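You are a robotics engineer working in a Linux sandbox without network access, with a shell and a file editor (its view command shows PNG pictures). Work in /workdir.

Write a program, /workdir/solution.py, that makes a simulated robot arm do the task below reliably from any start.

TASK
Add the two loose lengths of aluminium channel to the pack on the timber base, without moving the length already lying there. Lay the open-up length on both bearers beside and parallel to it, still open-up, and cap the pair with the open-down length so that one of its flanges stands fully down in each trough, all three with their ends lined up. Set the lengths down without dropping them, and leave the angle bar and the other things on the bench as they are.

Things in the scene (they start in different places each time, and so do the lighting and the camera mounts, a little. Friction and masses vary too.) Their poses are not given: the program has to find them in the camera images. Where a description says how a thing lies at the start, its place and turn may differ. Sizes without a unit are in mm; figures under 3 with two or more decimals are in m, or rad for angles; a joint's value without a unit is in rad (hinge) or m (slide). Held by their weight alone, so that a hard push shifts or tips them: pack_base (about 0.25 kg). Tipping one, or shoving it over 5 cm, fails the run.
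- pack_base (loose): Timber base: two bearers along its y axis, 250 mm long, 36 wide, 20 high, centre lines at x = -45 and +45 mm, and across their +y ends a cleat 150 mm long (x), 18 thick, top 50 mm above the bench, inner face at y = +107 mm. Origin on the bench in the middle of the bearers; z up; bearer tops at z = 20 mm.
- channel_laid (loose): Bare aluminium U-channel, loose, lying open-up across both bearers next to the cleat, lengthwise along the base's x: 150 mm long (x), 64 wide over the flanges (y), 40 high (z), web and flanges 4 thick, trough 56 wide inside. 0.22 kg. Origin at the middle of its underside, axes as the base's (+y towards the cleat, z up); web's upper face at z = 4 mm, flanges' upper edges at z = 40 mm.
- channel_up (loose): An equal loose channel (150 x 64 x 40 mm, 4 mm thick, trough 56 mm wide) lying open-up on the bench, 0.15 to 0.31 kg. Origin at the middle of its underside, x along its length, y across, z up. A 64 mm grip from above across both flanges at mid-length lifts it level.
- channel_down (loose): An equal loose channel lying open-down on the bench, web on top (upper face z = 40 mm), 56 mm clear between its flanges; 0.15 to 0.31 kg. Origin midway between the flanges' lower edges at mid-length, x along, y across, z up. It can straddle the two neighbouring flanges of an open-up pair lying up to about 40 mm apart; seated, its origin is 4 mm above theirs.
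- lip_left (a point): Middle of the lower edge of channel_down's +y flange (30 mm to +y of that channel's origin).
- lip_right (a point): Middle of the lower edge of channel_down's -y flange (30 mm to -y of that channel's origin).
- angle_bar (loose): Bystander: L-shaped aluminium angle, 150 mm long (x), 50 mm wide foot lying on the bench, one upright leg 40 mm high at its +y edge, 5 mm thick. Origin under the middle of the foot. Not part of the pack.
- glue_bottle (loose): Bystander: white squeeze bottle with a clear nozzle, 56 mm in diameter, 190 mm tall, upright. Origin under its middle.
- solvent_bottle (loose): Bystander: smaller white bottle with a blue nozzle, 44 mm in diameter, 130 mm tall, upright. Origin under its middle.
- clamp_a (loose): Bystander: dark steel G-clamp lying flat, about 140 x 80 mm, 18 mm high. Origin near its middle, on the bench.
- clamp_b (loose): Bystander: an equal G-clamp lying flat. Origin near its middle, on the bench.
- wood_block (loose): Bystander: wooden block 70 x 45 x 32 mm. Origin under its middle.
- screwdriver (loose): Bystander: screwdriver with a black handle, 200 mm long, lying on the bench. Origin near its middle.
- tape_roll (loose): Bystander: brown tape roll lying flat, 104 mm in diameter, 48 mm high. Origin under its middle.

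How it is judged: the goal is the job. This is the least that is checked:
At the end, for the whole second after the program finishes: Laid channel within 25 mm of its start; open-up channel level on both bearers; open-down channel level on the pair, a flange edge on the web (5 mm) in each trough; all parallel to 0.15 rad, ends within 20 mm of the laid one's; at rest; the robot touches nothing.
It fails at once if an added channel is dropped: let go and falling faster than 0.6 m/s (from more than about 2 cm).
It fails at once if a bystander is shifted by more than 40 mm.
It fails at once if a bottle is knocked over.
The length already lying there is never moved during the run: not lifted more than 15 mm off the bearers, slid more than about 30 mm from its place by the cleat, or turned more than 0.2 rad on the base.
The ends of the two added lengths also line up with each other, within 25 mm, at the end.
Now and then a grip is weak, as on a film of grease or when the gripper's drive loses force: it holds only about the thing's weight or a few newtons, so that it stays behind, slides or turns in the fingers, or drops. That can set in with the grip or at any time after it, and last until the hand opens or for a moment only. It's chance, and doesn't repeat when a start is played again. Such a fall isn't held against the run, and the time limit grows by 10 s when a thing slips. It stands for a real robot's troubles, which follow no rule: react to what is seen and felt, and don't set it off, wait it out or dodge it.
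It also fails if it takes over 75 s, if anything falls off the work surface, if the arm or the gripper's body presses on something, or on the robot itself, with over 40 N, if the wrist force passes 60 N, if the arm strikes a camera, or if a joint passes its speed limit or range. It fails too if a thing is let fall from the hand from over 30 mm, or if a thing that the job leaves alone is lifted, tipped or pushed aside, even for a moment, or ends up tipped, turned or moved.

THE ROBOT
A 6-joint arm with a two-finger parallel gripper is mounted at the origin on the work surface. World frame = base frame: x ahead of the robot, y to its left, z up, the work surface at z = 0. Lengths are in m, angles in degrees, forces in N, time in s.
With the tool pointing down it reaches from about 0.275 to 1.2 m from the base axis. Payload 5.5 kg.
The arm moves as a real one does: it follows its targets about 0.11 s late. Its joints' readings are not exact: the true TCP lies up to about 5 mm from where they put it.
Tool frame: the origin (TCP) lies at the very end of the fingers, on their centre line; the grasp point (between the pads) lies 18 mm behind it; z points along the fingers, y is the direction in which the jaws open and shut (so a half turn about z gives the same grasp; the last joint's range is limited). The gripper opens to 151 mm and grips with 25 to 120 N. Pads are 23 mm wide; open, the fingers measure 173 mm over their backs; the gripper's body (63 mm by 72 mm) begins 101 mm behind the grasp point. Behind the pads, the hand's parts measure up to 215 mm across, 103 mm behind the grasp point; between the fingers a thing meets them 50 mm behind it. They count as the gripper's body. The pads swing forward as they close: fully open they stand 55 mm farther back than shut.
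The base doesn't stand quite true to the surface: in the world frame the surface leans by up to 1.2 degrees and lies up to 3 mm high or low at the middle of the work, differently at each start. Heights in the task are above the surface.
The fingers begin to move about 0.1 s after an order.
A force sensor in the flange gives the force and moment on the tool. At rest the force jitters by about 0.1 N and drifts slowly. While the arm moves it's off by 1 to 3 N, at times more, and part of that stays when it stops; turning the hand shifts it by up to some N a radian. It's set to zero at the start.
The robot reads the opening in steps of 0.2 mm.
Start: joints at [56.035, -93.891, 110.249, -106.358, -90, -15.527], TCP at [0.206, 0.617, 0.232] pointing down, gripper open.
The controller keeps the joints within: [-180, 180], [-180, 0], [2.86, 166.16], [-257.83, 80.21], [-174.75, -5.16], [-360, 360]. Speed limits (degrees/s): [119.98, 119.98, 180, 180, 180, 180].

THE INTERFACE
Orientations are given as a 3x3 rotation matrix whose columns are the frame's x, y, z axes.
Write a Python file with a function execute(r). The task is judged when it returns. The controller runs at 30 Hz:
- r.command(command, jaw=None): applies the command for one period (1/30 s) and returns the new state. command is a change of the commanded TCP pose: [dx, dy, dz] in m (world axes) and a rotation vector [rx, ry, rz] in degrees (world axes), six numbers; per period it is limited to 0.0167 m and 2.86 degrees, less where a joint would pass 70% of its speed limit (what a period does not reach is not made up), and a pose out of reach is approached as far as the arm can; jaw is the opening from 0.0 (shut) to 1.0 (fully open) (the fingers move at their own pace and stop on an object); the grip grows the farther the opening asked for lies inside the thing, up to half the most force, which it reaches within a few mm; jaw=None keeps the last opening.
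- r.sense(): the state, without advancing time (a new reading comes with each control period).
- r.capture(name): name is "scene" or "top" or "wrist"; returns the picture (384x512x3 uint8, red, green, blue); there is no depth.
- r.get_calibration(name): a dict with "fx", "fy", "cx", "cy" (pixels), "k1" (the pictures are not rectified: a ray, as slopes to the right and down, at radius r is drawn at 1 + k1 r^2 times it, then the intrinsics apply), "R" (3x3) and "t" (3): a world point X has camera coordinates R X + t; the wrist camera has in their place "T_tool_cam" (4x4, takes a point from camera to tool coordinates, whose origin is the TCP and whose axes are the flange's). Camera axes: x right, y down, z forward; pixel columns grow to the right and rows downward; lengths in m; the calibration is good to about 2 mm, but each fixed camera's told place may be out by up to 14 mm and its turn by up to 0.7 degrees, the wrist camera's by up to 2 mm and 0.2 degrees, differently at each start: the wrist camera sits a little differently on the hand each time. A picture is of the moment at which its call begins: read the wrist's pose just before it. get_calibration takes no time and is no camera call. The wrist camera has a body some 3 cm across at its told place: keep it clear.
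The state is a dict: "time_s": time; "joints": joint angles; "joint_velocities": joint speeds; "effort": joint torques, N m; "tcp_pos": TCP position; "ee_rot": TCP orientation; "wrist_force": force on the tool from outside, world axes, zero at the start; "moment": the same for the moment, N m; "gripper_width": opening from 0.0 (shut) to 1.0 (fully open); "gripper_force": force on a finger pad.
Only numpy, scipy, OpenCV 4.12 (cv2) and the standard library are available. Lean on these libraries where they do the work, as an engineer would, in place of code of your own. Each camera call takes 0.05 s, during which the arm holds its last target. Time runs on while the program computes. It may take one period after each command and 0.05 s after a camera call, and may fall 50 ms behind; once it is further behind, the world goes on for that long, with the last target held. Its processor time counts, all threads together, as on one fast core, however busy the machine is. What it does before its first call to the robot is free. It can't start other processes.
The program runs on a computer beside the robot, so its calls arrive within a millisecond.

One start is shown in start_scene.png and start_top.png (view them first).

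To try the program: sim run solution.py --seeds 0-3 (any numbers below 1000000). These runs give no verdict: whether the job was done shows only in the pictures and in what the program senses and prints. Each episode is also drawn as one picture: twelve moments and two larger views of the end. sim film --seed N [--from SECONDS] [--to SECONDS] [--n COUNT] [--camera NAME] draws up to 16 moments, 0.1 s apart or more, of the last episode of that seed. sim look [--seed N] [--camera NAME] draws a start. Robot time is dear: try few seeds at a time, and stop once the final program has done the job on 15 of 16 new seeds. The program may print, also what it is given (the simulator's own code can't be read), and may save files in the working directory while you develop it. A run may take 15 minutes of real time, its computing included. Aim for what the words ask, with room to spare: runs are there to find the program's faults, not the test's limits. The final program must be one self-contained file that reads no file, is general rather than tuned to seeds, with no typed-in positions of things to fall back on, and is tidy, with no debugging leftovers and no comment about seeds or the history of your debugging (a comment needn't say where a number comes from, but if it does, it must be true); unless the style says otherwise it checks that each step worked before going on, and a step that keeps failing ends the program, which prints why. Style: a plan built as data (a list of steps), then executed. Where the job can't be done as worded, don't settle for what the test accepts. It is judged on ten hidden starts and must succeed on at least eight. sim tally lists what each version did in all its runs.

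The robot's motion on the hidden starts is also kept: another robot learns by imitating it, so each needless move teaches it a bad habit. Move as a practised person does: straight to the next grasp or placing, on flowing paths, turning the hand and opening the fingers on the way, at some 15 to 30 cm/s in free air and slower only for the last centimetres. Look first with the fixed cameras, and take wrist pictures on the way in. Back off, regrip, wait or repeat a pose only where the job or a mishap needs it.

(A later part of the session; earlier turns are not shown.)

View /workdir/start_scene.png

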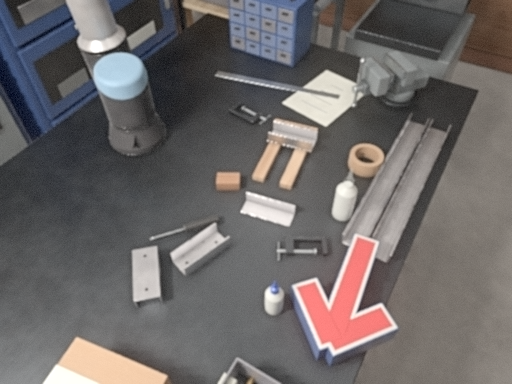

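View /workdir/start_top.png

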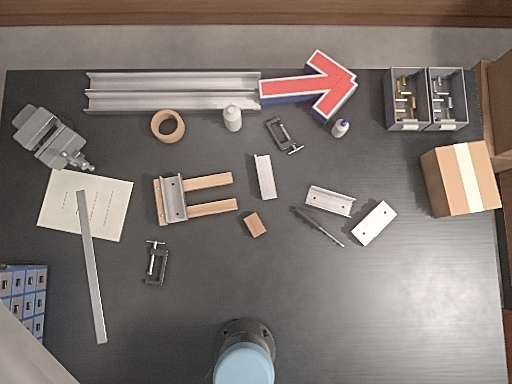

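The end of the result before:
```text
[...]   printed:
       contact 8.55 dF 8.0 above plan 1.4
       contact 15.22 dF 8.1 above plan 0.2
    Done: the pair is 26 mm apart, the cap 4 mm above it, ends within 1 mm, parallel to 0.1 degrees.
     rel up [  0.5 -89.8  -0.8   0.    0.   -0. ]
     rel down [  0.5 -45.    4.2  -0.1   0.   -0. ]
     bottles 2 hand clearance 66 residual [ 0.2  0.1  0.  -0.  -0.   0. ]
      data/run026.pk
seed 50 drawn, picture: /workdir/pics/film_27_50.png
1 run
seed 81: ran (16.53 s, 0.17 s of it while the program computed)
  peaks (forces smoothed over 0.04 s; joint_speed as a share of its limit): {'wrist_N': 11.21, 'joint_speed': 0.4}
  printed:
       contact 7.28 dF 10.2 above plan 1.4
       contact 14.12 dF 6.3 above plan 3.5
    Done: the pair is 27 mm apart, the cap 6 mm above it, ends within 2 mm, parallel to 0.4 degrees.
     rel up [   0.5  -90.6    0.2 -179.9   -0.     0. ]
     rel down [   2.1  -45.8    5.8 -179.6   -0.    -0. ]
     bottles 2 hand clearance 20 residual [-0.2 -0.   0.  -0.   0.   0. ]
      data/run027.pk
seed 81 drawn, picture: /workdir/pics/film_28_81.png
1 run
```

```bash
cd /workdir && cat -n solution.py | sed -n 1,620p
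```

```bash
cd /workdir && cat -n solution.py | sed -n 620,1200p
```

```text
     1	"""Adds two lengths of aluminium channel to the pack on the timber base.
     2	
     3	The overhead camera finds the channels and the bottles. On the way in, wrist pictures correct the
     4	channels' poses by fitting their outlines. The hand's path is a sum of overlapping smooth moves, so
     5	corrections blend in without a stop. The job itself is the list of steps in PLAN.
     6	"""
     7	import itertools
     8	from collections import Counter, deque
     9	from dataclasses import dataclass
    10	from typing import Callable, NamedTuple
    11	
    12	import cv2
    13	import numpy as np
    14	from scipy.spatial.transform import Rotation
    15	
    16	cv2.setNumThreads(1)
    17	
    18	# ---------------------------------------------------------------- sizes (m)
    19	
    20	LENGTH, WIDTH, HEIGHT, WALL = 0.150, 0.064, 0.040, 0.004
    21	HOLE_X, HOLE_R = 0.050, 0.0045          # the two dark holes in a channel's web
    22	BEARER_TOP, BEARER_X = 0.020, 0.045
    23	BOTTLES = ((0.028, 0.108, 0.190, False),    # radius, shoulder height, full height, blue cap
    24	           (0.022, 0.072, 0.130, True))
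    25	STROKE, LINK = 0.151, 0.080             # full opening; length of a finger's swinging link
    26	FINGER = 0.011                          # thickness of a finger
    27	
    28	GAP = 0.026                             # left between the open-up pair: room for a finger
    29	TIP_HEIGHT = 0.016                      # of the fingertips above a gripped channel's lower edge
    30	APPROACH_PLAY, RELEASE_PLAY, SQUEEZE = 0.018, 0.010, 0.007      # opening against the gripped width
    31	CARRY_HEIGHT = 0.085                    # of a carried channel's lower edge above the bench
    32	TRAVEL_HEIGHT = 0.130                   # of the empty hand above the bench
    33	HOVER = 0.050                           # the hand is lined up this far above a grasp or a seat
    34	BOTTLE_ROOM = 0.016                     # wanted between a bottle and the hand at a grasp
    35	CREEP = 0.004                           # the last of a descent, made at CREEP_SPEED
    36	
    37	# ---------------------------------------------------------------- speeds (m/s, rad/s), times (s), limits
    38	
    39	PERIOD, CAPTURE_TIME = 1 / 30, 0.05
    40	TRAVEL_SPEED, LIFT_SPEED, ENTRY_SPEED, FEEL_SPEED, CREEP_SPEED = 0.26, 0.17, 0.09, 0.014, 0.008
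    41	SINK_SPEED, CLOSING_SPEED, TURN_SPEED = 0.14, 0.06, 1.15
    42	RAMP, TRAVEL_RAMP = 0.3, 0.45
    43	TOUCH_FORCE, BUMP_FORCE = 4.0, 9.0      # N, felt while creeping and while moving faster
    44	FIRM_GRIP = 40.0                        # N, on a pad
    45	GOOD_FIT, MIN_POINTS = 0.65, 25
    46	BLOOM = 0.18                            # pixels by which a bright face looks larger than it is
    47	MAX_TILT, FLAT = 0.6, 0.035             # rad: of the hand; of a channel that counts as lying flat
    48	MAX_MISHAPS = 5                         # with one channel
    49	
    50	DOWN = np.diag([1.0, -1.0, -1.0, 1.0])  # half a turn about x
    51	HALF_TURN = np.diag([-1.0, -1.0, 1.0, 1.0])
    52	
    53	
    54	class Mishap(Exception):
    55	    """A step did not work, but another try may."""
    56	
    57	
    58	class Impossible(Exception):
    59	    """The job cannot be finished from here."""
    60	
    61	
    62	# ---------------------------------------------------------------- geometry
    63	
    64	def pose(xyz=(0, 0, 0), yaw=0.0, pitch=0.0, roll=0.0):
    65	    T = np.eye(4)
    66	    T[:3, :3] = Rotation.from_euler("ZYX", [yaw, pitch, roll]).as_matrix()
    67	    T[:3, 3] = xyz
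    68	    return T
    69	
    70	
    71	def coords(T):
    72	    """x, y, z, yaw, pitch, roll of a pose."""
    73	    return np.r_[T[:3, 3], Rotation.from_matrix(T[:3, :3]).as_euler("ZYX")]
    74	
    75	
    76	def apply(T, points):
    77	    return np.asarray(points) @ T[:3, :3].T + T[:3, 3]
    78	
    79	
    80	inv = np.linalg.inv
    81	
    82	
    83	def wrap(angle, period=2 * np.pi):
    84	    return (angle + period / 2) % period - period / 2
    85	
    86	
    87	def apart(A, B, distance=WIDTH):
    88	    """Whether two poses are more than the distance apart, seen from above."""
    89	    return np.linalg.norm((A - B)[:2, 3]) > distance
    90	
    91	
    92	def retraction(opening):
    93	    """How far behind the TCP the fingertips stand at this opening."""
    94	    return LINK - np.sqrt(LINK ** 2 - (opening / 2) ** 2)
    95	
    96	
    97	class Shape:
    98	    """A channel lying one way up: its plates, and the outline of its bright, upward faces."""
    99	
   100	    def __init__(self, open_up):
   101	        x, y, inner = LENGTH / 2, WIDTH / 2, WIDTH / 2 - WALL
   102	        web = (0.0, WALL) if open_up else (HEIGHT - WALL, HEIGHT)
   103	        self.hole_z = web[1]
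   104	        self.boxes = np.array([[(-x, -y, web[0]), (x, y, web[1])],
   105	                               [(-x, -y, 0), (x, -inner, HEIGHT)],
   106	                               [(-x, inner, 0), (x, y, HEIGHT)]])
   107	        rows = []       # point, direction along the edge, direction off the bright face
   108	        for s in (-1, 1):
   109	            rows += [((u, s * y, HEIGHT), (1, 0, 0), (0, s, 0)) for u in np.linspace(-0.07, 0.07, 20)]
   110	            rows += [((s * x, v, self.hole_z), (0, 1, 0), (s, 0, 0)) for v in np.linspace(-0.025, 0.025, 12)]
   111	            for a in np.arange(8) * np.pi / 4:
   112	                c, n = np.cos(a), np.sin(a)
   113	                rows.append(((s * HOLE_X + HOLE_R * c, HOLE_R * n, self.hole_z), (-n, c, 0), (-c, -n, 0)))
   114	            for t in (-1, 1):
   115	                rows.append(((s * x, t * (y - WALL / 2), HEIGHT), (0, 1, 0), (s, 0, 0)))
   116	                if open_up:
   117	                    rows += [((s * x, t * inner, z), (0, 0, 1), (s, 0, 0)) for z in np.linspace(0.010, 0.035, 4)]
   118	        self.points, self.along, self.outward = np.array(rows, float).transpose(1, 0, 2)
   119	        self.on_hole = np.hypot(np.abs(self.points[:, 0]) - HOLE_X, self.points[:, 1]) < 2 * HOLE_R
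   120	        # the normal of each point's bright face: up, or into the trough
   121	        self.facing = np.where(self.along[:, 2:] == 0, [0, 0, 1.0], self.points * [0, -1 / inner, 0])
   122	
   123	
   124	OPEN_UP, OPEN_DOWN = Shape(True), Shape(False)
   125	TIMBER = np.array([[(-0.063, -0.200, -BEARER_TOP), (-0.027, 0.055, 0)],     # bearers and cleat,
   126	                   [(0.027, -0.200, -BEARER_TOP), (0.063, 0.055, 0)],       # in the laid channel's frame
   127	                   [(-0.075, 0.035, 0), (0.075, 0.058, 0.030)]])
   128	
   129	
   130	def turned_like(T, other):
   131	    """A channel looks the same turned end for end: this is its pose the same way round as the other pose."""
   132	    return T if T[:3, 0] @ other[:3, 0] > 0 else T @ HALF_TURN
   133	
   134	
   135	def levelled(T, normal):
   136	    """The channel's pose, tipped about its middle so that its z axis is the normal."""
   137	    middle = pose((0, 0, HEIGHT / 2))
   138	    T = T @ middle
   139	    T[:3, :3] = Rotation.from_rotvec(np.cross(T[:3, 2], normal)).as_matrix() @ T[:3, :3]
   140	    return T @ inv(middle)
   141	
   142	
   143	def in_line(shape, T, eye, points):
   144	    """For which points the line of sight meets the channel in front of them, and for which behind them."""
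   145	    back = inv(T)
   146	    p = apply(back, points)[:, None, None]
   147	    d = apply(back, eye) - p
   148	    t = (shape.boxes - p) / np.where(np.abs(d) < 1e-9, 1e-9, d)
   149	    enter, leave = t.min(2).max(2), t.max(2).min(2)
   150	    return ((enter < leave) & (leave > 0)).any(1), ((enter < leave) & (leave <= 0)).any(1)
   151	
   152	
   153	# ---------------------------------------------------------------- vision
   154	
   155	class View:
   156	    """A camera at a known pose, with its picture once one is taken."""
   157	
   158	    def __init__(self, cal, tool=None, opening=None, drift=np.eye(4)):
   159	        self.drift = drift          # how the world has moved past the camera in the last period
   160	        self.K = np.array([[cal["fx"], 0, cal["cx"]], [0, cal["fy"], cal["cy"]], [0, 0, 1]])
   161	        self.dist = np.array([cal["k1"], 0, 0, 0])
   162	        self.free = np.ones((384, 512), np.uint8)
   163	        if tool is None:
   164	            self.to_cam = np.eye(4)
   165	            self.to_cam[:3, :3], self.to_cam[:3, 3] = cal["R"], cal["t"]
   166	        else:
   167	            self.to_cam = inv(tool @ np.array(cal["T_tool_cam"]))
   168	            self.mask_hand(tool, opening)
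   169	        self.eye = inv(self.to_cam)[:3, 3]
   170	
   171	    def mask_hand(self, tool, opening):
   172	        """Marks the part of the picture that the gripper fills."""
   173	        h, z = opening / 2, -retraction(opening)
   174	        parts = [[(0.018, y, top) for y in (-0.045, 0.045) for top in (-0.138, -0.170)]]        # body
   175	        for s in (-1, 1):                                                                       # finger, links
   176	            parts.append([(x, s * y, z - dz) for x in (-0.012, 0.012) for y in (h, h + FINGER) for dz in (0, 0.045)])
   177	            parts.append([(0.015, s * (h + 0.005), z - 0.048), (0.021, s * (h + 0.035), z - 0.068),
   178	                          (-0.023, s * (h + 0.036), z - 0.064), (0.016, s * 0.006, -0.130),
   179	                          (0.0, s * 0.045, -0.140)])
   180	        for part in parts:
   181	            hull = cv2.convexHull(self.project(apply(tool, part)).round().astype(np.int32))
   182	            cv2.fillConvexPoly(self.free, hull, 0)
   183	        self.free = cv2.erode(self.free, np.ones((9, 9), np.uint8))
   184	
   185	    def load(self, image):
   186	        """Bare metal is bright and colourless, which sets it off from both bench and timber."""
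   187	        self.image = image
   188	        red, green, blue = cv2.split(image)
   189	        least, most = cv2.min(cv2.min(red, green), blue), cv2.max(cv2.max(red, green), blue)
   190	        self.metal = least.astype(np.float32) - 0.5 * (most - least).astype(np.float32)
   191	        self.smooth = cv2.GaussianBlur(self.metal, (0, 0), 0.7)
   192	        return self
   193	
   194	    def project(self, points):
   195	        c = apply(self.to_cam, points)
   196	        ray = np.clip(c[..., :2] / np.maximum(c[..., 2:], 1e-3), -1.1, 1.1)
   197	        ray = ray * (1 + self.dist[0] * (ray ** 2).sum(-1, keepdims=True))
   198	        return ray * np.diag(self.K)[:2] + self.K[:2, 2]
   199	
   200	    def flow(self, points):
   201	        """How fast the points move across the picture, in pixels a second."""
   202	        return (self.project(apply(self.drift, points)) - self.project(points)) / PERIOD
   203	
   204	    def on_level(self, pixels, z):
   205	        """Where the rays through the pixels meet height z."""
   206	        rays = cv2.undistortPoints(np.asarray(pixels, float).reshape(-1, 1, 2), self.K, self.dist)[:, 0]
   207	        rays = np.c_[rays, np.ones(len(rays))] @ self.to_cam[:3, :3]
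   208	        return self.eye + rays * ((z - self.eye[2]) / rays[:, 2:])
   209	
   210	    def sample(self, pixels, image=None):
   211	        image = self.smooth if image is None else image
   212	        return cv2.remap(image, pixels.astype(np.float32), None, cv2.INTER_LINEAR, borderMode=cv2.BORDER_REPLICATE)
   213	
   214	    def outline(self, shape, T, others=()):
   215	        """The outline's points in sight: their indices, pixels and outward normals in the picture."""
   216	        points = apply(T, shape.points)
   217	        uv = self.project(points)
   218	        along = self.project(apply(T, shape.points + 1e-3 * shape.along)) - uv
   219	        outward = self.project(apply(T, shape.points + 1e-3 * shape.outward)) - uv
   220	        stretch = np.linalg.norm(along, axis=1, keepdims=True)
   221	        normal = along[:, ::-1] * [1, -1] / np.maximum(stretch, 1e-9)
   222	        normal *= np.sign((normal * outward).sum(1, keepdims=True))
   223	        u, v = np.clip(uv, 0, [511, 383]).round().astype(int).T
   224	        seen = (u > 4) & (u < 507) & (v > 4) & (v < 379) & (self.free[v, u] > 0)
   225	        seen &= stretch[:, 0] > 0.15 * stretch.max()        # not end-on
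   226	        seen &= ((shape.facing @ T[:3, :3].T) * (self.eye - points)).sum(1) > 0
   227	        just_off = apply(T, shape.points + 2e-4 * shape.facing)
   228	        for other_shape, other_T in ((shape, T), *others):
   229	            seen &= ~in_line(other_shape, other_T, self.eye, just_off)[0]
   230	        index = np.flatnonzero(seen)
   231	        return index, uv[index], normal[index]
   232	
   233	    def contrast(self, uv, normal, reach):
   234	        """From -1 to 1: how clearly it is brighter inside an edge than outside."""
   235	        inside, outside = self.sample(uv - reach * normal), self.sample(uv + reach * normal)
   236	        return np.clip((inside - outside) / 30.0, -1, 1)
   237	
   238	
   239	def align(view, shape, T, radius, others=()):
   240	    """Slides the channel, level, by up to the radius to where its outline suits the picture best."""
   241	    index, uv, normal = view.outline(shape, T, others)
   242	    if len(index) < MIN_POINTS:
   243	        return T
   244	    centre = T[:3, 3] + [0, 0, HEIGHT / 2]
   245	    pixel = view.project(centre)
   246	    scale = view.K[0, 0] / np.linalg.norm(centre - view.eye)
   247	    steps = np.arange(-int(radius * scale / 3), int(radius * scale / 3) + 1) * 3.0
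   248	    shifts = np.stack(np.meshgrid(steps, steps), -1).reshape(-1, 2)
   249	    scores = view.contrast((uv + shifts[:, None]).astype(np.float32), normal.astype(np.float32), 2.5).mean(1)
   250	    scores -= 0.05 * np.linalg.norm(shifts, axis=1) / (radius * scale)
   251	    T = T.copy()
   252	    T[:3, 3] += view.on_level(pixel + shifts[scores.argmax()], centre[2])[0] - centre
   253	    return T
   254	
   255	
   256	def refine(view, shape, T, sigma, others=(), reaches=(6, 4, 2.5, 2), held=False):
   257	    """Fits the outline to the picture's edges. Returns the pose and its score from 0 to 1.
   258	
   259	    sigma is the doubt about the given pose: shifts along, then turns about, the channel's own axes.
   260	    The camera's motion smears a bright face outwards; by how much is fitted as a seventh unknown.
   261	    An edge with another channel behind it may be faint or reversed, and so counts for little in the score.
   262	    """
   263	    prior, stiffness = T, np.diag(1 / np.square([*sigma, 0.006]))
   264	    swelling = 0.004            # s of the picture's motion
   265	    backed = np.zeros(len(shape.points), bool)
   266	    for other in others:
   267	        backed |= in_line(*other, view.eye, apply(T, shape.points))[1] & ~shape.on_hole
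   268	    for reach in reaches:
   269	        index, uv, normal = view.outline(shape, T, others)
< truncated lines 270-349 >
...und the cap.
   350	    arc, ring, side = np.linspace(-1.3, 1.3, 8), np.arange(8) * np.pi / 4, np.linspace(0.1, 1, 5)
   351	    turn = np.r_[np.pi + arc, arc, np.full(5, np.pi / 2), np.full(5, -np.pi / 2), ring]
   352	    height = np.r_[np.zeros(8), np.ones(8), side, side, np.full(8, 1.2)]
   353	    size = np.r_[np.ones(26), np.full(8, 0.42)] * radius
   354	    size = view.K[0, 0] * size / (apply(view.to_cam, feet)[:, 2:] - height * shoulder)
   355	    cos, sin = np.cos((lean + turn).astype(np.float32)), np.sin((lean + turn).astype(np.float32))
   356	    outline = low[:, None] + height[:, None] * (high - low)[:, None] + size[..., None] * np.dstack([cos, sin])
   357	    edge = view.sample(outline, doubled)
   358	    score = np.average(edge[..., 0] * (cos * cos - sin * sin) + edge[..., 1] * 2 * sin * cos, axis=1,
   359	                       weights=np.r_[np.ones(16), np.full(10, 0.5), np.full(8, 1.2)])    # bars have straight sides too
   360	    score -= 0.5 * np.mean(view.sample(outline, blueness) < -35, axis=1)                 # the tape roll is round too
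   361	    cap = view.sample((low + 1.25 * (high - low))[None], blueness)[0]
   362	    score += (0.4 if blue_cap else -0.4) * np.clip(cap / 30, 0, 1)
   363	    return feet[score.argmax()] if score.max() > 0.3 else None
   364	
   365	
   366	def find_channels(view):
   367	    """Poses of the laid channel (+y towards the cleat), the open-up and the open-down one."""
   368	    holes = find_holes(view)
   369	
   370	    def matches(shape, z):
   371	        fits = (refine(view, shape, T, (0.01, 0.01, 0.004, 0.005, 0.005, 0.1), reaches=(2, 1.5))
   372	                for T in hole_pairs(view, holes, shape, z, 0.008))
   373	        return [fit for fit in fits if fit[1] > 0.5]
   374	
   375	    on_base = [(T @ turn, score) for T, score in matches(OPEN_UP, BEARER_TOP) for turn in (np.eye(4), HALF_TURN)
   376	               if timber_beside(view, T @ turn) > 0.6]
   377	    if not on_base:
   378	        raise Mishap("no channel is to be seen on the timber base")
   379	    laid = max(on_base, key=lambda fit: fit[1])[0]
   380	    pairs = [(a + b, up, down) for (up, a), (down, b) in itertools.product(matches(OPEN_UP, 0), matches(OPEN_DOWN, 0))
   381	             if apart(up, down) and apart(up, laid) and apart(down, laid)]
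   382	    if not pairs:
   383	        raise Mishap("the two loose channels are not both to be seen")
   384	    return (laid, *max(pairs, key=lambda pair: pair[0])[1:])
   385	
   386	
   387	TILTS = sorted(itertools.product((0, -0.25, 0.25), (0, -0.3, 0.3, -0.6, 0.6)), key=np.linalg.norm)
   388	
   389	
   390	def find_fallen(view, shape, bench, others, tilts):
   391	    """Best fit for a channel that lies anywhere in the picture, perhaps propped up at one of the pitches and rolls."""
   392	    holes = find_holes(view)
   393	    taken = view.project(np.vstack([apply(T, [(-HOLE_X, 0, s.hole_z), (HOLE_X, 0, s.hole_z)]) for s, T in others]))
   394	    holes = holes[np.linalg.norm(holes[:, None] - taken, axis=2).min(1) > 4]
   395	    starts = []
   396	    for z in bench + np.array([0.0, 0.02, 0.04, 0.06]):
   397	        starts += [T for T in hole_pairs(view, holes, shape, z, 0.005) if all(apart(T, S, 0.012) for S in starts)]
   398	    middle = pose((0, 0, shape.hole_z))
   399	    best = None, 0.0
   400	    for pitch, roll in tilts:
   401	        for T in starts[:8]:
   402	            T = align(view, shape, T @ middle @ pose(pitch=pitch, roll=roll) @ inv(middle), 0.008)
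   403	            T, score = refine(view, shape, T, (0.02, 0.02, 0.03, 0.2, 0.2, 0.2), others, (8, 6, 4, 2.5, 2))
   404	            rests = T[2, 3] + 0.012 > bench + LENGTH / 2 * abs(T[2, 0]) + WIDTH / 2 * abs(T[2, 1])
   405	            if score > best[1] and rests and all(np.linalg.norm((T - S)[:3, 3]) > 0.012 for _, S in others):
   406	                best = T, score
   407	        if best[1] > 0.88:
   408	            break
   409	    return best
   410	
   411	
   412	# ---------------------------------------------------------------- motion
   413	
   414	class Move(NamedTuple):
   415	    """A change of the hand's six coordinates at even speed over the span, its start and stop eased over the ramp."""
   416	    change: np.ndarray
   417	    start: float
   418	    span: float
   419	    ramp: float = RAMP
   420	
   421	    @property
   422	    def end(self):
   423	        return self.start + self.span + self.ramp
   424	
   425	    def at(self, t):
   426	        def eased(t):
   427	            u = np.clip(t / self.ramp, 0, 1)
   428	            return self.ramp * (u ** 3 - u ** 4 / 2) + np.maximum(t - self.ramp, 0)
   429	        t = np.asarray(t)[..., None] - self.start
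   430	        return self.change * (eased(t) - eased(t - self.span)) / self.span
   431	
   432	
   433	def vertical(dz, start, speed):
   434	    return Move(np.array([0, 0, dz, 0, 0, 0]), start, max(abs(dz) / speed, 0.01))
   435	
   436	
   437	class Hand:
   438	    """Follows a sum of moves. Its frame is the tool's turned z up, so that a level hand has no pitch or roll."""
   439	
   440	    def __init__(self, r):
   441	        self.r = r
   442	        self.state = r.sense()
   443	        self.commanded = self.pose
   444	        self.origin = coords(self.commanded)
   445	        self.drift = np.eye(4)
   446	        self.moves = []
   447	        self.now = 0.0
   448	        self.sent_at = self.state["time_s"] - PERIOD
   449	        self.opening = STROKE
   450	        self.forces = deque([0.0], maxlen=12)
   451	
   452	    @property
   453	    def pose(self):
   454	        T = np.eye(4)
   455	        T[:3, :3], T[:3, 3] = self.state["ee_rot"], self.state["tcp_pos"]
   456	        return T @ DOWN
   457	
   458	    @property
   459	    def width(self):
   460	        return self.state["gripper_width"] * STROKE
   461	
   462	    @property
   463	    def firm(self):
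   464	        return self.state["gripper_force"] > FIRM_GRIP
   465	
   466	    @property
   467	    def goal(self):
   468	        return self.origin + sum(move.change for move in self.moves)
   469	
   470	    @property
   471	    def end(self):
   472	        return max([self.now] + [move.end for move in self.moves])
   473	
   474	    @property
   475	    def slowing(self):
   476	        """When the last of the present moves begins to slow: a move started then carries its speed on."""
   477	        return max([self.now] + [move.end - move.ramp for move in self.moves])
   478	
   479	    @property
   480	    def push(self):
   481	        """The sudden rise in upward force on the hand."""
   482	        return self.forces[-1] - np.median(self.forces)
   483	
   484	    def slackened(self, was_firm):
   485	        return was_firm and not self.firm
   486	
   487	    def path(self, t, extra=()):
   488	        return self.origin + sum((move.at(t) for move in (*self.moves, *extra)), np.zeros(np.shape(t) + (6,)))
   489	
   490	    def step(self, lead=0.0):
   491	        """Runs one control period. The step is kept inside the controller's limits, and what it lacks is made up."""
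   492	        self.now += np.clip(self.state["time_s"] - self.sent_at, PERIOD, PERIOD + CAPTURE_TIME)
   493	        self.sent_at = self.state["time_s"]
   494	        self.origin = self.origin + sum(move.change for move in self.moves if move.end <= self.now)
   495	        self.moves = [move for move in self.moves if move.end > self.now]
   496	        q = self.path(self.now + lead)
   497	        shift = q[:3] - self.commanded[:3, 3]
   498	        turn = Rotation.from_matrix(pose(q[:3], *q[3:])[:3, :3] @ self.commanded[:3, :3].T).as_rotvec(degrees=True)
   499	        x, y = self.commanded[:2, 3]
   500	        last_joint = turn[2] - np.degrees((x * shift[1] - y * shift[0]) / (x * x + y * y))
   501	        share = 1 / max(1, np.linalg.norm(shift) / 0.015, np.linalg.norm(turn) / 2.8, abs(last_joint) / 3.7)
   502	        self.commanded[:3, 3] += share * shift
   503	        self.commanded[:3, :3] = Rotation.from_rotvec(share * turn, degrees=True).as_matrix() @ self.commanded[:3, :3]
   504	        before = self.pose
   505	        self.state = self.r.command(np.r_[share * shift, share * turn], self.opening / STROKE)
   506	        self.drift = before @ inv(self.pose)
   507	        self.forces.append(self.state["wrist_force"][2])
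   508	
   509	    def run_until(self, t):
   510	        while self.now < t:
   511	            self.step()
   512	
   513	    def capture(self, name):
   514	        """A picture and the hand's pose at it. The step before runs ahead to bridge the pause."""
   515	        self.step(lead=CAPTURE_TIME / 2)
   516	        T, image = self.pose, self.r.capture(name)
   517	        self.state = self.r.sense()
   518	        return T, image
   519	
   520	    def brake(self, ramp=0.25):
   521	        """Eases to a stop; but a descent stops at once, where the arm is."""
   522	        q = self.path(self.now)
   523	        speed = (q - self.path(self.now - 0.01)) / 0.01
   524	        if speed[2] < 0:
   525	            q[2], speed[2] = self.pose[2, 3], 0.0
   526	        last = Move(speed * ramp, self.now - ramp, ramp, ramp)
   527	        self.origin, self.moves = q - last.at(self.now), [last]
   528	
   529	    def stop_at_contact(self):
   530	        """Takes the target, which runs ahead of the arm, back up to where the arm is."""
   531	        self.origin, self.moves = self.path(self.now), []
   532	        self.origin[2] = self.pose[2, 3] + 0.0003
   533	
   534	    def lower(self, direction, free, felt=0.0):
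   535	        """Carries on in the direction for the free distance, then slowly for the felt one."""
   536	        for distance, speed in ((free, ENTRY_SPEED), (felt, FEEL_SPEED)):
   537	            if distance:
   538	                self.moves.append(Move(np.r_[distance * direction, 0, 0, 0], self.slowing, distance / speed))
   539	
   540	    def meets_something(self, until, force):
   541	        """Runs until the time, or stops where the fingers are pushed back by this force."""
   542	        while self.now < until:
   543	            self.step()
   544	            if self.push > force:
   545	                self.stop_at_contact()
   546	                return True
   547	        return False
   548	
   549	    def coords_for(self, T):
   550	        """The coordinates of a pose, with the yaw counted on from the present goal."""
   551	        q, yaw = coords(T), self.goal[3]
   552	        q[3] = yaw + wrap(q[3] - yaw)
   553	        q[4:] = np.clip(q[4:], -MAX_TILT, MAX_TILT)
   554	        return q
   555	
   556	    def steer(self, T):
   557	        """Blends in the change that makes the present moves end at this pose."""
   558	        change = self.coords_for(T) - self.goal
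   559	        span = max(np.linalg.norm(change[:3]) / 0.10, np.linalg.norm(change[3:]) / 0.6, 0.01)
   560	        self.moves.append(Move(change, self.now, span))
   561	
   562	    def line_up(self, T):
   563	        """Steers to the pose; a change too big to blend into the descent that follows is finished first."""
   564	        change = self.coords_for(T) - self.goal
   565	        self.steer(T)
   566	        if np.linalg.norm(change[:3]) > 0.006 or np.linalg.norm(change[3:]) > 0.06:
   567	            self.run_until(self.end - RAMP / 2)
   568	
   569	    def turn_needed(self, T):
   570	        """The turn to a pose; endless if that would wind the last joint up too far."""
   571	        q = self.coords_for(T)
   572	        return abs(q[3] - self.goal[3]) if abs(np.arctan2(q[1], q[0]) - q[3]) < 1.6 * np.pi else np.inf
   573	
   574	
   575	def bottle_clearance(path, bottles, grip=None):
   576	    """Least distance from the bottles of the hand, and the channel in it, at each point of a path."""
   577	    h = (WIDTH + APPROACH_PLAY if grip is None else WIDTH) / 2
   578	    parts = [(0, 0.012, h + FINGER, 0.007),     # middle in x, half length, half width, lower face: fingers,
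   579	             (0, 0.024, h + 0.033, 0.060),      # links,
   580	             (0, 0.040, 0.050, 0.110),          # body,
   581	             (0.07, 0.045, 0.030, 0.205)]       # camera
   582	    if grip is not None:
   583	        parts.append((grip[0, 3], LENGTH / 2, WIDTH / 2 + abs(grip[1, 3]), grip[2, 3]))
   584	    least = np.full(len(path), np.inf)
   585	    for foot, radius, shoulder, height in bottles:
   586	        offset = ((foot[:2] - path[:, :2]) @ [1, 1j]) * np.exp(-1j * path[:, 3])
   587	        body_and_nozzle = (radius, shoulder + 0.015), (0.013, height)
   588	        for (x, half_x, half_y, low), (r, top) in itertools.product(parts, body_and_nozzle):
   589	            beside = np.hypot(np.maximum(np.abs(offset.real - x) - half_x, 0),
   590	                              np.maximum(np.abs(offset.imag) - half_y, 0))
   591	            least = np.minimum(least, np.maximum(beside - r, path[:, 2] + low - foot[2] - top))
   592	    return least
   593	
   594	
   595	def travel(hand, target, height, bottles, grip=None):
   596	    """Starts the shortest flowing path to the target pose, at the height or above, that keeps clear of the bottles."""
   597	    start, end = hand.goal, hand.coords_for(target)
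   598	    change = (end - start) * [1, 1, 0, 1, 1, 1]
   599	    distance = np.linalg.norm(change[:2])
   600	    sideways = np.array([-change[1], change[0], 0, 0, 0, 0]) / max(distance, 1e-6)
   601	    wanted = min(0.03, bottle_clearance(np.array([start, end]), bottles, grip).min() - 0.003)
   602	
   603	    def route(bend, over, turn_delay):
   604	        """A path that bows out sideways, keeps this much higher from end to end, and turns the hand this much later."""
   605	        cruise = max(start[2], end[2], height + over if distance > 0.05 else 0)
   606	        too_low = max(min(cruise, start[2] + over + HOVER) - hand.path(hand.now)[2] - 0.04, 0)
   607	        leave = hand.now + too_low / LIFT_SPEED
   608	        span = max(np.hypot(distance, 2 * bend) / TRAVEL_SPEED,
   609	                   np.linalg.norm(change[3:]) / TURN_SPEED + turn_delay, 0.05)
   610	        sink = vertical(end[2] - cruise, 0, SINK_SPEED)
   611	        sink_at = leave + span + TRAVEL_RAMP - RAMP - max(sink.span - over / SINK_SPEED, 0)
   612	        return [vertical(cruise - start[2], hand.slowing, LIFT_SPEED),
   613	                Move(change * [1, 1, 0, 0, 0, 0], leave, span, TRAVEL_RAMP),
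   614	                Move(change * [0, 0, 0, 1, 1, 1], leave + turn_delay, span - turn_delay, TRAVEL_RAMP),
   615	                Move(bend * sideways, leave, span / 2, TRAVEL_RAMP),
   616	                Move(-bend * sideways, leave + span / 2, span / 2, TRAVEL_RAMP),
   617	                sink._replace(start=max(sink_at, hand.now))]
   618	
   619	    best, most = None, -np.inf
   620	    for option in sorted(itertools.product((0, -0.04, 0.04, -0.08, 0.08, -0.13, 0.13), (0, 0.07, 0.14), (0, 0.5)),
```

```text
   620	    for option in sorted(itertools.product((0, -0.04, 0.04, -0.08, 0.08, -0.13, 0.13), (0, 0.07, 0.14), (0, 0.5)),
   621	                         key=lambda option: abs(option[0]) + 2 * option[1] + 0.06 * option[2]):
   622	        moves = route(*option)
   623	        path = hand.path(np.linspace(hand.now, max(move.end for move in moves), 50), moves)
   624	        if option[0] and np.linalg.norm(path[:, :2], axis=1).min() < 0.33:
   625	            continue
   626	        clearance = bottle_clearance(path, bottles, grip).min()
   627	        if clearance > most:
   628	            best, most = moves, clearance
   629	        if clearance >= wanted:
   630	            break
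   631	    hand.moves += [move for move in best if move.change.any()]
   632	
   633	
   634	# ---------------------------------------------------------------- the job
   635	
   636	class Grasp(NamedTuple):
   637	    """Where the pads close on a channel: across both flanges, or on one flange alone."""
   638	    x: float = 0.0
   639	    y: float = 0.0
   640	    tip: float = TIP_HEIGHT
   641	    width: float = WIDTH
   642	
   643	    @property
   644	    def frame(self):
   645	        """The hand's pose in the channel's frame."""
   646	        return pose((self.x, self.y, self.tip - retraction(self.width)))
   647	
   648	    @property
   649	    def fingers(self):
   650	        """Points that the open fingers pass through, in the channel's frame."""
   651	        across = (self.width + APPROACH_PLAY) / 2 + np.linspace(0, FINGER, 3)
   652	        return np.array(list(itertools.product(self.x + np.linspace(-0.012, 0.012, 5), self.y + np.r_[-across, across],
   653	                                               self.tip + np.linspace(0.003, 0.06, 8))))
   654	
   655	
   656	GRASPS = [Grasp(x) for x in sorted(np.arange(-5, 6) * 0.011, key=abs)]      # best first
   657	FLANGE_GRASPS = [Grasp(x, s * (WIDTH - WALL) / 2, width=WALL) for x in (0, 0.03, -0.03) for s in (-1, 1)]
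   658	SHALLOW_GRASPS = [Grasp(x, tip=0.026) for x in (0, 0.025, -0.025, 0.05, -0.05)]
   659	
   660	
   661	@dataclass
   662	class Channel:
   663	    shape: Shape
   664	    pose: np.ndarray                # where it lies, or last lay
   665	    close_up: bool = False          # that pose comes from a wrist picture
   666	    grasp: Grasp = Grasp()
   667	    grip: np.ndarray = None         # its pose in the hand's frame, while it is held
   668	    fell: bool = False              # it lies where it fell, perhaps against other things
   669	    blocked: tuple = ()             # where grasps have failed since it came to lie there
   670	    placed: bool = False
   671	
   672	
   673	class Job:
   674	    """What is known of the scene, and the steps that act on it."""
   675	
   676	    def __init__(self, r):
   677	        self.hand = Hand(r)
   678	        self.home = self.hand.pose
   679	        self.cal = {name: r.get_calibration(name) for name in ("top", "wrist")}
   680	        self.channels = {}
   681	        self.bottles = []
   682	        self.overhead_error = np.zeros(3)
   683	        self.normals = np.array([0, 0, 30.0])       # weighted sum of the bench normals measured
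   684	
   685	    # -- seeing
   686	
   687	    @property
   688	    def bench(self):
   689	        return self.channels["laid"].pose[2, 3] - BEARER_TOP
   690	
   691	    @property
   692	    def normal(self):
   693	        return self.normals / np.linalg.norm(self.normals)
   694	
   695	    def wrist_view(self, T):
   696	        return View(self.cal["wrist"], T @ DOWN, self.hand.width, self.hand.drift)
   697	
   698	    def others(self, name, T):
   699	        """The other channels' shapes and poses while the hand is at T."""
   700	        return [(c.shape, c.pose if c.grip is None else T @ c.grip) for key, c in self.channels.items() if key != name]
   701	
   702	    def points_in_sight(self, name, view=None, T=None):
   703	        """How much of a channel's outline the wrist camera can see; none counts without one of its holes."""
   704	        if view is None:
   705	            T = self.hand.pose
   706	            view = self.wrist_view(T)
   707	        channel = self.channels[name]
   708	        index = view.outline(channel.shape, channel.pose, self.others(name, T))[0]
   709	        return len(index) if channel.shape.on_hole[index].sum() >= 6 else 0
   710	
   711	    def look(self, *names):
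   712	        """Takes a wrist picture and corrects the poses of these channels. Returns the names of those found."""
   713	        T, image = self.hand.capture("wrist")
   714	        view = self.wrist_view(T).load(image)
   715	        return {name for name in names
   716	                if (self.track if self.channels[name].grip is None else self.track_held)(name, view, T)}
   717	
   718	    def track(self, name, view, T):
   719	        """Corrects a lying channel's pose. One picture tells its tilt poorly, so those lying flat share the bench's."""
   720	        channel, others = self.channels[name], self.others(name, T)
   721	        count = self.points_in_sight(name, view, T)
   722	        if count < (MIN_POINTS if channel.close_up else 1.5 * MIN_POINTS):
   723	            return False
   724	        radius = 0.012 if channel.close_up else 0.040
   725	        height_doubt, tilt_doubt = (0.0015, 0.02) if channel.close_up and not channel.fell else (0.007, 0.04)
   726	        loose = (0.01, 0.01, height_doubt, tilt_doubt, tilt_doubt, 0.05)
   727	        found = align(view, channel.shape, channel.pose, radius, others)
   728	        found, score = refine(view, channel.shape, found, loose, others)
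   729	        if score < GOOD_FIT:        # it may have been knocked aside
   730	            starts = (turned_like(S, channel.pose)
   731	                      for S in hole_pairs(view, find_holes(view), channel.shape, channel.pose[2, 3], 0.006)
   732	                      if not apart(S, channel.pose, 0.05) and all(apart(S, other, 0.02) for _, other in others))
   733	            found, score = max((refine(view, channel.shape, S, loose, others) for S in starts),
   734	                               key=lambda fit: fit[1], default=(None, 0))
   735	        if score < GOOD_FIT:
   736	            return False
   737	        if found[:3, 2] @ self.normal > np.cos(FLAT):
   738	            self.normals += found[:3, 2] * max(count - 40, 0) * (not channel.fell)
   739	            found = refine(view, channel.shape, levelled(found, self.normal),
   740	                           (0.01, 0.01, height_doubt, 0.001, 0.001, 0.05), others, (3, 2))[0]
   741	        if not channel.close_up:
   742	            self.correct_survey((found - channel.pose)[:3, 3])
   743	        channel.pose, channel.close_up = found, True
   744	        return True
   745	
   746	    def correct_survey(self, shift):
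   747	        """The overhead camera's error at one channel holds for the things around it as well."""
   748	        self.overhead_error += shift
   749	        for channel in self.channels.values():
   750	            if not channel.close_up:
   751	                channel.pose = pose(shift) @ channel.pose
   752	        for foot, *_ in self.bottles:
   753	            foot += shift
   754	
   755	    def track_held(self, name, view, T):
   756	        """Corrects a held channel's pose in the hand. Between flat pads it can only slide, or turn about their axis."""
   757	        channel, others = self.channels[name], self.others(name, T)
   758	        loose, pads = (0.01, 0.003, 0.01, 0.004, 0.1, 0.01), pose((0, 0, 0.02))
   759	        found, score = refine(view, channel.shape, T @ channel.grip, loose, others, held=True)
   760	        for pitch, drop in itertools.product((0, -0.15, 0.15, -0.3, 0.3, -0.5, 0.5), (0.005, 0.018)):
   761	            if score > GOOD_FIT:
   762	                break
   763	            self.hold(name)
   764	            start = T @ pose((0, 0, -drop)) @ pads @ pose(pitch=pitch) @ inv(pads) @ channel.grip
   765	            found, score = refine(view, channel.shape, align(view, channel.shape, start, 0.012), loose, others,
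   766	                                  (10, 8, 5, 3, 2), held=True)
   767	        if score <= GOOD_FIT:
   768	            return False
   769	        before = (T @ channel.grip)[:3, 2]
   770	        if found[:3, 2] @ before > np.cos(FLAT):
   771	            found = refine(view, channel.shape, levelled(found, before),
   772	                           (0.01, 0.003, 0.01, 0.002, 0.004, 0.005), others, (2.5, 2), held=True)[0]
   773	        channel.grip = inv(T) @ found
   774	        return True
   775	
   776	    # -- where things belong
   777	
   778	    def seat(self, name):
   779	        """Where a channel belongs: the open-up one beside the laid one, the cap midway on the two."""
   780	        laid, up = levelled(self.channels["laid"].pose, self.normal), self.channels["up"].pose
   781	        if name == "up":
   782	            return laid @ pose((0, -WIDTH - GAP, 0))
   783	        x, y, z, yaw = coords(inv(laid) @ up)[:4]
   784	        return laid @ pose((x / 2, y / 2, z / 2 + WALL), wrap(yaw, np.pi) / 2)
   785	
   786	    def in_place(self, name):
   787	        x, y, z, yaw, pitch, roll = coords(inv(self.seat(name)) @ self.channels[name].pose)
   788	        across = -0.009 < y < GAP + 0.003 if name == "up" else abs(y) < 0.024 and self.in_place("up")
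   789	        return (across and abs(x) < 0.012 and abs(z) < 0.004
   790	                and abs(wrap(yaw, np.pi)) < 0.07 and np.hypot(pitch, roll) < 0.06)
   791	
   792	    def describe_pack(self):
   793	        up, down = (coords(inv(self.channels["laid"].pose) @ self.channels[name].pose) for name in ("up", "down"))
   794	        askew = np.degrees(np.abs(wrap(np.array([up[3], down[3]]), np.pi)).max())
   795	        return (f"the pair is {1e3 * (-up[1] - WIDTH):.0f} mm apart, the cap {1e3 * down[2]:.0f} mm above it, "
   796	                f"ends within {1e3 * np.ptp([0, up[0], down[0]]):.0f} mm, parallel to {askew:.1f} degrees")
   797	
   798	    def room_for(self, name, grasp):
   799	        """Whether the fingers would be clear of the base and the other channels."""
   800	        fingers = apply(self.channels[name].pose, grasp.fingers)
   801	        solids = [(shape.boxes, T) for shape, T in self.others(name, None)] + [(TIMBER, self.channels["laid"].pose)]
   802	        return not any((np.abs(apply(inv(T), fingers)[:, None] - boxes.mean(1)) < np.ptp(boxes, axis=1) / 2 + 0.002)
   803	                       .all(2).any() for boxes, T in solids)
   804	
   805	    def choose_grasp(self, name):
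   806	        """The best grasp, if any, that has not failed, has room for the fingers and keeps the hand off the bottles."""
   807	        channel = self.channels[name]
   808	        best, most = None, -np.inf
   809	        for grasp in GRASPS + (FLANGE_GRASPS if channel.shape is OPEN_UP else []) + SHALLOW_GRASPS:
   810	            T = channel.pose @ grasp.frame
   811	            failed = any(np.linalg.norm(T[:3, 3] - place) < 0.022 for place in channel.blocked)
   812	            if failed or not self.room_for(name, grasp):
   813	                continue
   814	            room = min(bottle_clearance(coords(T)[None], self.bottles)[0], BOTTLE_ROOM)
   815	            if room > most and (grasp in GRASPS or most < 0.003):
   816	                best, most = grasp, room
   817	            if most == BOTTLE_ROOM:
   818	                break
   819	        return best
   820	
   821	    def hand_over(self, seat, grip, height=0.0):
   822	        """The hand's pose that holds a channel so gripped at the height above the seat, the nearer way round."""
   823	        return min((seat @ pose((0, 0, height)) @ turn @ inv(grip) for turn in (np.eye(4), HALF_TURN)),
   824	                   key=self.hand.turn_needed)
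   825	
   826	    # -- steps
   827	
   828	    def survey(self, _):
   829	        """Finds the three channels and the bottles with the overhead camera."""
   830	        view = View(self.cal["top"]).load(self.hand.r.capture("top"))
   831	        poses = find_channels(view)
   832	        self.channels = {name: Channel(shape, T)
   833	                         for name, shape, T in zip(("laid", "up", "down"), (OPEN_UP, OPEN_UP, OPEN_DOWN), poses)}
   834	        for radius, shoulder, height, blue_cap in BOTTLES:
   835	            foot = find_bottle(view, radius, shoulder, blue_cap, poses)
   836	            if foot is not None:
   837	                self.bottles.append((foot, radius, shoulder, height))
   838	
   839	    def reach(self, name):
   840	        """Brings the open fingers to just above the channel, correcting their aim on the way."""
   841	        hand, channel = self.hand, self.channels[name]
   842	        grasp = self.choose_grasp(name)
   843	        if grasp is None:
   844	            self.push_clear(name)
   845	            raise Mishap("it lay too close to its neighbour to be gripped, and has been pushed along")
   846	        channel.grasp = grasp
   847	        above = min((pose((0, 0, HOVER)) @ grasp.frame @ turn for turn in (np.eye(4), HALF_TURN)),
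   848	                    key=lambda above: hand.turn_needed(channel.pose @ above))
   849	        travel(hand, channel.pose @ above, self.bench + TRAVEL_HEIGHT, self.bottles)
   850	        hand.opening = grasp.width + APPROACH_PLAY
   851	        arrival, next_look, seen = hand.slowing, hand.now, False
   852	        while hand.now < arrival - 2 * PERIOD:
   853	            hand.step()
   854	            if not next_look < hand.now < arrival - 0.2:
   855	                continue
   856	            if not seen and not apart(hand.pose, channel.pose, 0.14) and self.points_in_sight(name) > 45:
   857	                seen = name in self.look(name)
   858	            elif not self.channels["laid"].close_up and self.points_in_sight("laid") > 75:
   859	                self.look("laid")
   860	            else:
   861	                continue
   862	            hand.steer(channel.pose @ above)
   863	            next_look = hand.now + 0.3
   864	        if not seen:
   865	            if not any(self.look(name) for _ in range(5)):
   866	                raise Mishap("it is not where it was last seen")
   867	            hand.line_up(channel.pose @ above)
   868	
   869	    def straddle(self, name):
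   870	        """Lowers the fingers astride it, with a last look. Around a fallen channel they feel their way."""
   871	        hand, channel = self.hand, self.channels[name]
   872	        felt, force = (HEIGHT - channel.grasp.tip, TOUCH_FORCE + 1) if channel.fell else (0.0, BUMP_FORCE)
   873	        lined_up = hand.end
   874	        hand.lower(-channel.pose[:3, 2], HOVER - felt, felt)
   875	        hand.run_until(lined_up - PERIOD)
   876	        before, bottom = channel.pose, hand.goal
   877	        if not (self.look(name) or self.look(name)) or apart(before, channel.pose, 0.008):
< truncated lines 259-275 >
...losed)
   895	            hand.step()
   896	        hand.opening = closed
   897	        x, y, z, yaw, pitch, _ = coords(inv(hand.pose) @ channel.pose)
   898	        channel.grip = pose((x, np.copysign(channel.grasp.y, y), z), np.pi * round(yaw / np.pi), pitch)
   899	
   900	    def lift(self, name):
   901	        """Starts the lift and sees that the channel comes along; if the grip fails, it is put back."""
   902	        hand, channel = self.hand, self.channels[name]
   903	        gripped, start = channel.grip, hand.pose[2, 3]
   904	        hand.moves.append(vertical(max(self.bench + CARRY_HEIGHT - channel.pose[2, 3], HOVER), hand.now, LIFT_SPEED))
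   905	        while hand.firm and hand.pose[2, 3] < start + 0.018:
   906	            self.hold(name)
   907	        if hand.firm:
   908	            self.look(name)
   909	            slid, turned = abs(channel.grip - gripped)[2, 3] > 0.006, channel.grip[:3, 2] @ gripped[:3, 2] < np.cos(0.1)
   910	            if hand.firm and not (slid or turned):
   911	                return
   912	        self.stop_and_look(name)
   913	        if (hand.pose @ channel.grip - channel.pose)[2, 3] > 0.002:
   914	            self.set_down(name, channel.pose)
   915	        self.let_go(name)
   916	        raise Mishap("the grip went slack")
   917	
   918	    def carry(self, name):
   919	        """Takes the channel to above its seat. It is measured before it gets to the pack, and if the grip slackens."""
   920	        hand, channel = self.hand, self.channels[name]
   921	        watched = (name, "laid") if name == "up" else (name,)
   922	
   923	        def target():
   924	            return self.hand_over(self.seat(name), channel.grip, HOVER)
   925	
   926	        travel(hand, target(), self.bench + CARRY_HEIGHT - channel.grip[2, 3], self.bottles, channel.grip)
   927	        arrival = hand.slowing
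   928	        next_look = arrival - 0.6 if name == "down" else np.inf
   929	        while hand.now < arrival - 2 * PERIOD:
   930	            self.hold(name)
   931	            if not hand.firm:
   932	                next_look = min(next_look, hand.now + 0.25)
   933	            if hand.now > next_look:
   934	                self.look(*watched)
   935	                hand.steer(target())
   936	                next_look = np.inf
   937	        if name == "up":
   938	            if not any("laid" in self.look(*watched) or self.channels["laid"].close_up for _ in range(5)):
   939	                raise Impossible("the wrist camera does not find the laid channel")
   940	            hand.line_up(target())
   941	
   942	    def place(self, name):
   943	        """Starts down, takes a last picture once the sideways motion has ended, and sets the channel in its seat."""
   944	        hand = self.hand
   945	        lined_up = hand.end
   946	        hand.lower(-self.normal, HOVER - 0.012)
   947	        was_firm = hand.firm
   948	        while hand.now < lined_up - PERIOD and not hand.slackened(was_firm):
   949	            self.hold(name)
   950	        if not hand.slackened(was_firm):
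   951	            self.look(name, "laid")
   952	        if hand.slackened(was_firm):
   953	            self.stop_and_look(name)
   954	        self.set_down(name, self.seat(name))
   955	        self.let_go(name)
   956	
   957	    def withdraw(self, name):
   958	        """Starts the fingers up out of the pack and sees that the channel lies as it should."""
   959	        hand = self.hand
   960	        start = hand.pose[2, 3]
   961	        hand.moves.append(vertical(self.bench + TRAVEL_HEIGHT - hand.goal[2], hand.now, LIFT_SPEED))
   962	        while hand.pose[2, 3] < start + 0.018:
   963	            hand.step()
   964	        pack = ("up", "laid") if name == "up" else ("down", "up", "laid")
   965	        if not any(name in self.look(*pack) and self.in_place(name) for _ in range(3)):
   966	            self.channels[name].fell = True
   967	            raise Mishap("it does not lie as it should")
   968	        self.channels[name].placed = True
   969	
   970	    # -- parts of steps
   971	
   972	    def hold(self, name):
   973	        """Runs one period with the channel in the hand, and notices if the fingers close on nothing."""
   974	        hand, channel = self.hand, self.channels[name]
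   975	        hand.step()
   976	        if hand.width < channel.grasp.width - 0.003:
   977	            lost, channel.grip = hand.pose @ channel.grip, None
   978	            if apart(lost, channel.pose, 0.015):
   979	                channel.pose = lost if apart(lost, self.seat(name), 0.015) else self.seat(name)
   980	                channel.fell, channel.blocked = True, ()
   981	            raise Mishap("it slipped out of the fingers")
   982	
   983	    def stop_and_look(self, name):
   984	        """The grip has slackened: sees how the channel now hangs before moving it any closer to anything."""
   985	        hand = self.hand
   986	        hand.brake(0.12)
   987	        stopped = hand.end + 0.1
   988	        while hand.now < stopped:
   989	            self.hold(name)
   990	        self.look(name)
   991	
   992	    def set_down(self, name, seat):
   993	        """Lowers the channel until the seat is felt to bear it, or is seen to push it up in a slack grip."""
   994	        hand, channel = self.hand, self.channels[name]
   995	        for _ in range(5):
   996	            target = self.hand_over(seat, channel.grip)
   997	            level = target[2, 3]
   998	            hand.steer(pose((0, 0, max(hand.goal[2] - level, CREEP))) @ target)
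   999	            fast = vertical(level + CREEP - hand.goal[2], hand.slowing, ENTRY_SPEED)
  1000	            hand.moves += [fast, vertical(-CREEP - 0.006, fast.start + fast.span, CREEP_SPEED)]
  1001	            touched, was_firm = False, hand.firm
  1002	            while hand.now < hand.end and not touched and not hand.slackened(was_firm):
  1003	                self.hold(name)
  1004	                touched = hand.push > (TOUCH_FORCE if hand.pose[2, 3] < level + CREEP + 0.001 else BUMP_FORCE)
  1005	            if hand.slackened(was_firm) and not touched:
  1006	                self.stop_and_look(name)
  1007	                continue
  1008	            hand.stop_at_contact()
  1009	            if touched and hand.pose[2, 3] < level + 0.007:
  1010	                return
  1011	            if touched:         # too early: it may have slid or turned in the fingers
  1012	                hand.moves.append(vertical(0.012, hand.now, ENTRY_SPEED))
  1013	                hand.run_until(hand.end)
  1014	                self.look(name)
  1015	                continue
  1016	            held_at = channel.grip[2, 3]
  1017	            self.look(name)
  1018	            if channel.grip[2, 3] > held_at + 0.002:
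  1019	                return
  1020	            seat = pose((0, 0, -0.006 - CREEP)) @ seat
  1021	        raise Impossible(f"channel '{name}' does not come to rest on its seat")
  1022	
  1023	    def let_go(self, name):
  1024	        hand, channel = self.hand, self.channels[name]
  1025	        channel.pose, channel.grip, channel.blocked = hand.pose @ channel.grip, None, ()
  1026	        hand.opening, deadline = channel.grasp.width + RELEASE_PLAY, hand.now + 1.0
  1027	        while hand.width < channel.grasp.width + RELEASE_PLAY / 2:
  1028	            if hand.now > deadline:
  1029	                raise Impossible("the fingers do not open")
  1030	            hand.step()
  1031	
  1032	    # -- mishaps
  1033	
  1034	    def recover(self, name):
  1035	        """Stops, opens the hand and finds the channel again: from just above it, from higher up, then from overhead."""
  1036	        hand, channel = self.hand, self.channels[name]
  1037	        hand.brake()
  1038	        if hand.opening > 0 or channel.grasp.width == WALL:     # not after a push: the shut fingers may have no room
  1039	            hand.opening = max(hand.opening, channel.grasp.width + RELEASE_PLAY)
  1040	        while hand.width < hand.opening - 0.004 and hand.now < hand.end + 0.5:
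  1041	            hand.step()
  1042	        airborne = channel.pose[2, 3] > self.bench + CARRY_HEIGHT - 0.03
  1043	        if not airborne and hand.goal[2] < channel.pose[2, 3] + HOVER:
  1044	            way = channel.pose[:3, 2] * (channel.pose[2, 3] + HOVER - hand.goal[2])
  1045	            hand.moves.append(Move(np.r_[way, 0, 0, 0], hand.now, np.linalg.norm(way) / LIFT_SPEED))
  1046	        hand.run_until(hand.end)
  1047	        if airborne or name not in self.look(*self.channels):
  1048	            channel.fell = True
  1049	            hand.moves.append(vertical(max(self.bench + TRAVEL_HEIGHT - hand.goal[2], 0), hand.now, LIFT_SPEED))
  1050	            spot = (channel.pose[:2, 3] + hand.goal[:2]) / 2
  1051	            lookout = pose((*spot, self.bench + 0.19), hand.goal[3]) @ pose((-0.025, 0, 0))
  1052	            for viewpoint, camera in ((lookout, "wrist"), (self.home, "top")):
  1053	                travel(hand, viewpoint, viewpoint[2, 3], self.bottles)
  1054	                hand.run_until(hand.now + 0.5)
  1055	                hand.opening = WIDTH + APPROACH_PLAY
  1056	                hand.run_until(hand.end)
  1057	                if self.search(name, camera):
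  1058	                    break
  1059	            else:
  1060	                raise Impossible(f"channel '{name}' is not to be found lying the right way up")
  1061	        for key in ("up", "down"):
  1062	            self.channels[key].placed = self.in_place(key)
  1063	        up, down = self.channels["up"], self.channels["down"]
  1064	        if name == "down" and not up.placed and not apart(up.pose, down.pose, WIDTH - WALL):
  1065	            raise Impossible("the cap lies on the open-up channel and has knocked it out of place")
  1066	
  1067	    def push_clear(self, name):
  1068	        """Pushes a hemmed-in channel along its length with shut fingers, until an end stands out to be gripped."""
  1069	        hand, channel = self.hand, self.channels[name]
  1070	        spots = [Grasp(s * (LENGTH / 2 + 0.019), tip=0.020, width=0.0) for s in (-1, 1)]
  1071	        spots = [spot for spot in spots if self.room_for(name, spot)
  1072	                 and bottle_clearance(coords(channel.pose @ spot.frame)[None], self.bottles)[0] > 0]
  1073	        if not spots or channel.pose[2, 2] < np.cos(0.2):
  1074	            raise Impossible(f"there is no room for the fingers at channel '{name}'")
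  1075	        neighbour = min((apply(inv(channel.pose), T[:3, 3]) for _, T in self.others(name, None)), key=np.linalg.norm)
  1076	        spot = max(spots, key=lambda spot: spot.x * neighbour[0])
  1077	        stroke = np.clip(0.042 - np.sign(spot.x) * neighbour[0], 0.015, 0.06)
  1078	        along = -np.sign(spot.x) * channel.pose[:3, 0]
  1079	        above = self.hand_over(channel.pose @ spot.frame, np.eye(4), HOVER)
  1080	        travel(hand, above, self.bench + TRAVEL_HEIGHT, self.bottles)
  1081	        hand.opening = 0.0
  1082	        hand.run_until(hand.end)
  1083	        hand.lower(-channel.pose[:3, 2], HOVER - 0.02, 0.02)
  1084	        if hand.meets_something(hand.end, TOUCH_FORCE + 1):
  1085	            raise Mishap("a finger came down on something")
  1086	        for distance in (stroke + 0.007, -0.004):       # across the gap to its end, along, and off it again
  1087	            hand.moves.append(Move(np.r_[distance * along, 0, 0, 0], hand.end, abs(distance) / 0.03))
  1088	        rest = hand.state["wrist_force"]
  1089	        while hand.now < hand.end:
  1090	            hand.step()
  1091	            if np.linalg.norm(np.subtract(hand.state["wrist_force"], rest)) > BUMP_FORCE:
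  1092	                hand.brake(0.1)
  1093	                break
  1094	        channel.pose, channel.blocked = pose(stroke * along) @ channel.pose, ()
  1095	
  1096	    def search(self, name, camera):
  1097	        """Looks for a fallen channel in the whole picture, having first accounted for the other two."""
  1098	        channel = self.channels[name]
  1099	        T, image = self.hand.capture(camera)
  1100	        channel.pose = pose((0, 0, -1.0))       # out of the way until it is found
  1101	        if camera == "wrist":
  1102	            view, error = self.wrist_view(T).load(image), np.eye(4)
  1103	            for key in self.channels.keys() - {name}:
  1104	                self.track(key, view, T)
  1105	        else:
  1106	            view, error = View(self.cal[camera]).load(image), pose(self.overhead_error)
  1107	        others = [(shape, inv(error) @ S) for shape, S in self.others(name, T)]
  1108	        tilts = TILTS if camera == "wrist" else TILTS[:1]
  1109	        found, score = find_fallen(view, channel.shape, self.bench - error[2, 3], others, tilts)
  1110	        if score < 0.9:
  1111	            overturned = OPEN_UP if channel.shape is OPEN_DOWN else OPEN_DOWN
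  1112	            if find_fallen(view, overturned, self.bench - error[2, 3], others, tilts)[1] > max(score, 0.85):
  1113	                raise Impossible(f"channel '{name}' has landed the wrong way up")
  1114	        if score < GOOD_FIT + 0.07:
  1115	            return False
  1116	        channel.pose, channel.close_up = error @ found, camera == "wrist"
  1117	        return True
  1118	
  1119	
  1120	class Step(NamedTuple):
  1121	    action: Callable
  1122	    channel: str = None
  1123	
  1124	
  1125	PLAN = [Step(Job.survey)] + [Step(action, channel) for channel in ("up", "down")
  1126	                             for action in (Job.reach, Job.straddle, Job.grip, Job.lift,
  1127	                                            Job.carry, Job.place, Job.withdraw)]
  1128	
  1129	
  1130	def run_plan(job, plan):
  1131	    """Runs the steps in turn. After a mishap it starts over with the first channel that is not in its place."""
  1132	    mishaps, index = Counter(), 0
  1133	    while index < len(plan):
  1134	        action, name = plan[index]
  1135	        try:
  1136	            if name is None or not job.channels[name].placed:
  1137	                action(job, name)
  1138	            index += 1
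  1139	        except Mishap as mishap:
  1140	            print(f"Step '{action.__name__}'{f' ({name})' if name else ''}: {mishap}.")
  1141	            mishaps[name] += 1
  1142	            if mishaps[name] > MAX_MISHAPS:
  1143	                raise Impossible(f"step '{action.__name__}' keeps failing: {mishap}")
  1144	            if name is not None:
  1145	                job.recover(name)
  1146	            index = 0 if name is None else 1        # the survey is made only once
  1147	
  1148	
  1149	def execute(r):
  1150	    job = Job(r)
  1151	    try:
  1152	        run_plan(job, PLAN)
  1153	        print(f"Done: {job.describe_pack()}.")
  1154	    except Impossible as reason:
  1155	        print(f"Stopped: {reason}.")
  1156	        job.hand.brake()
  1157	    job.hand.run_until(job.hand.end + 0.1)
```

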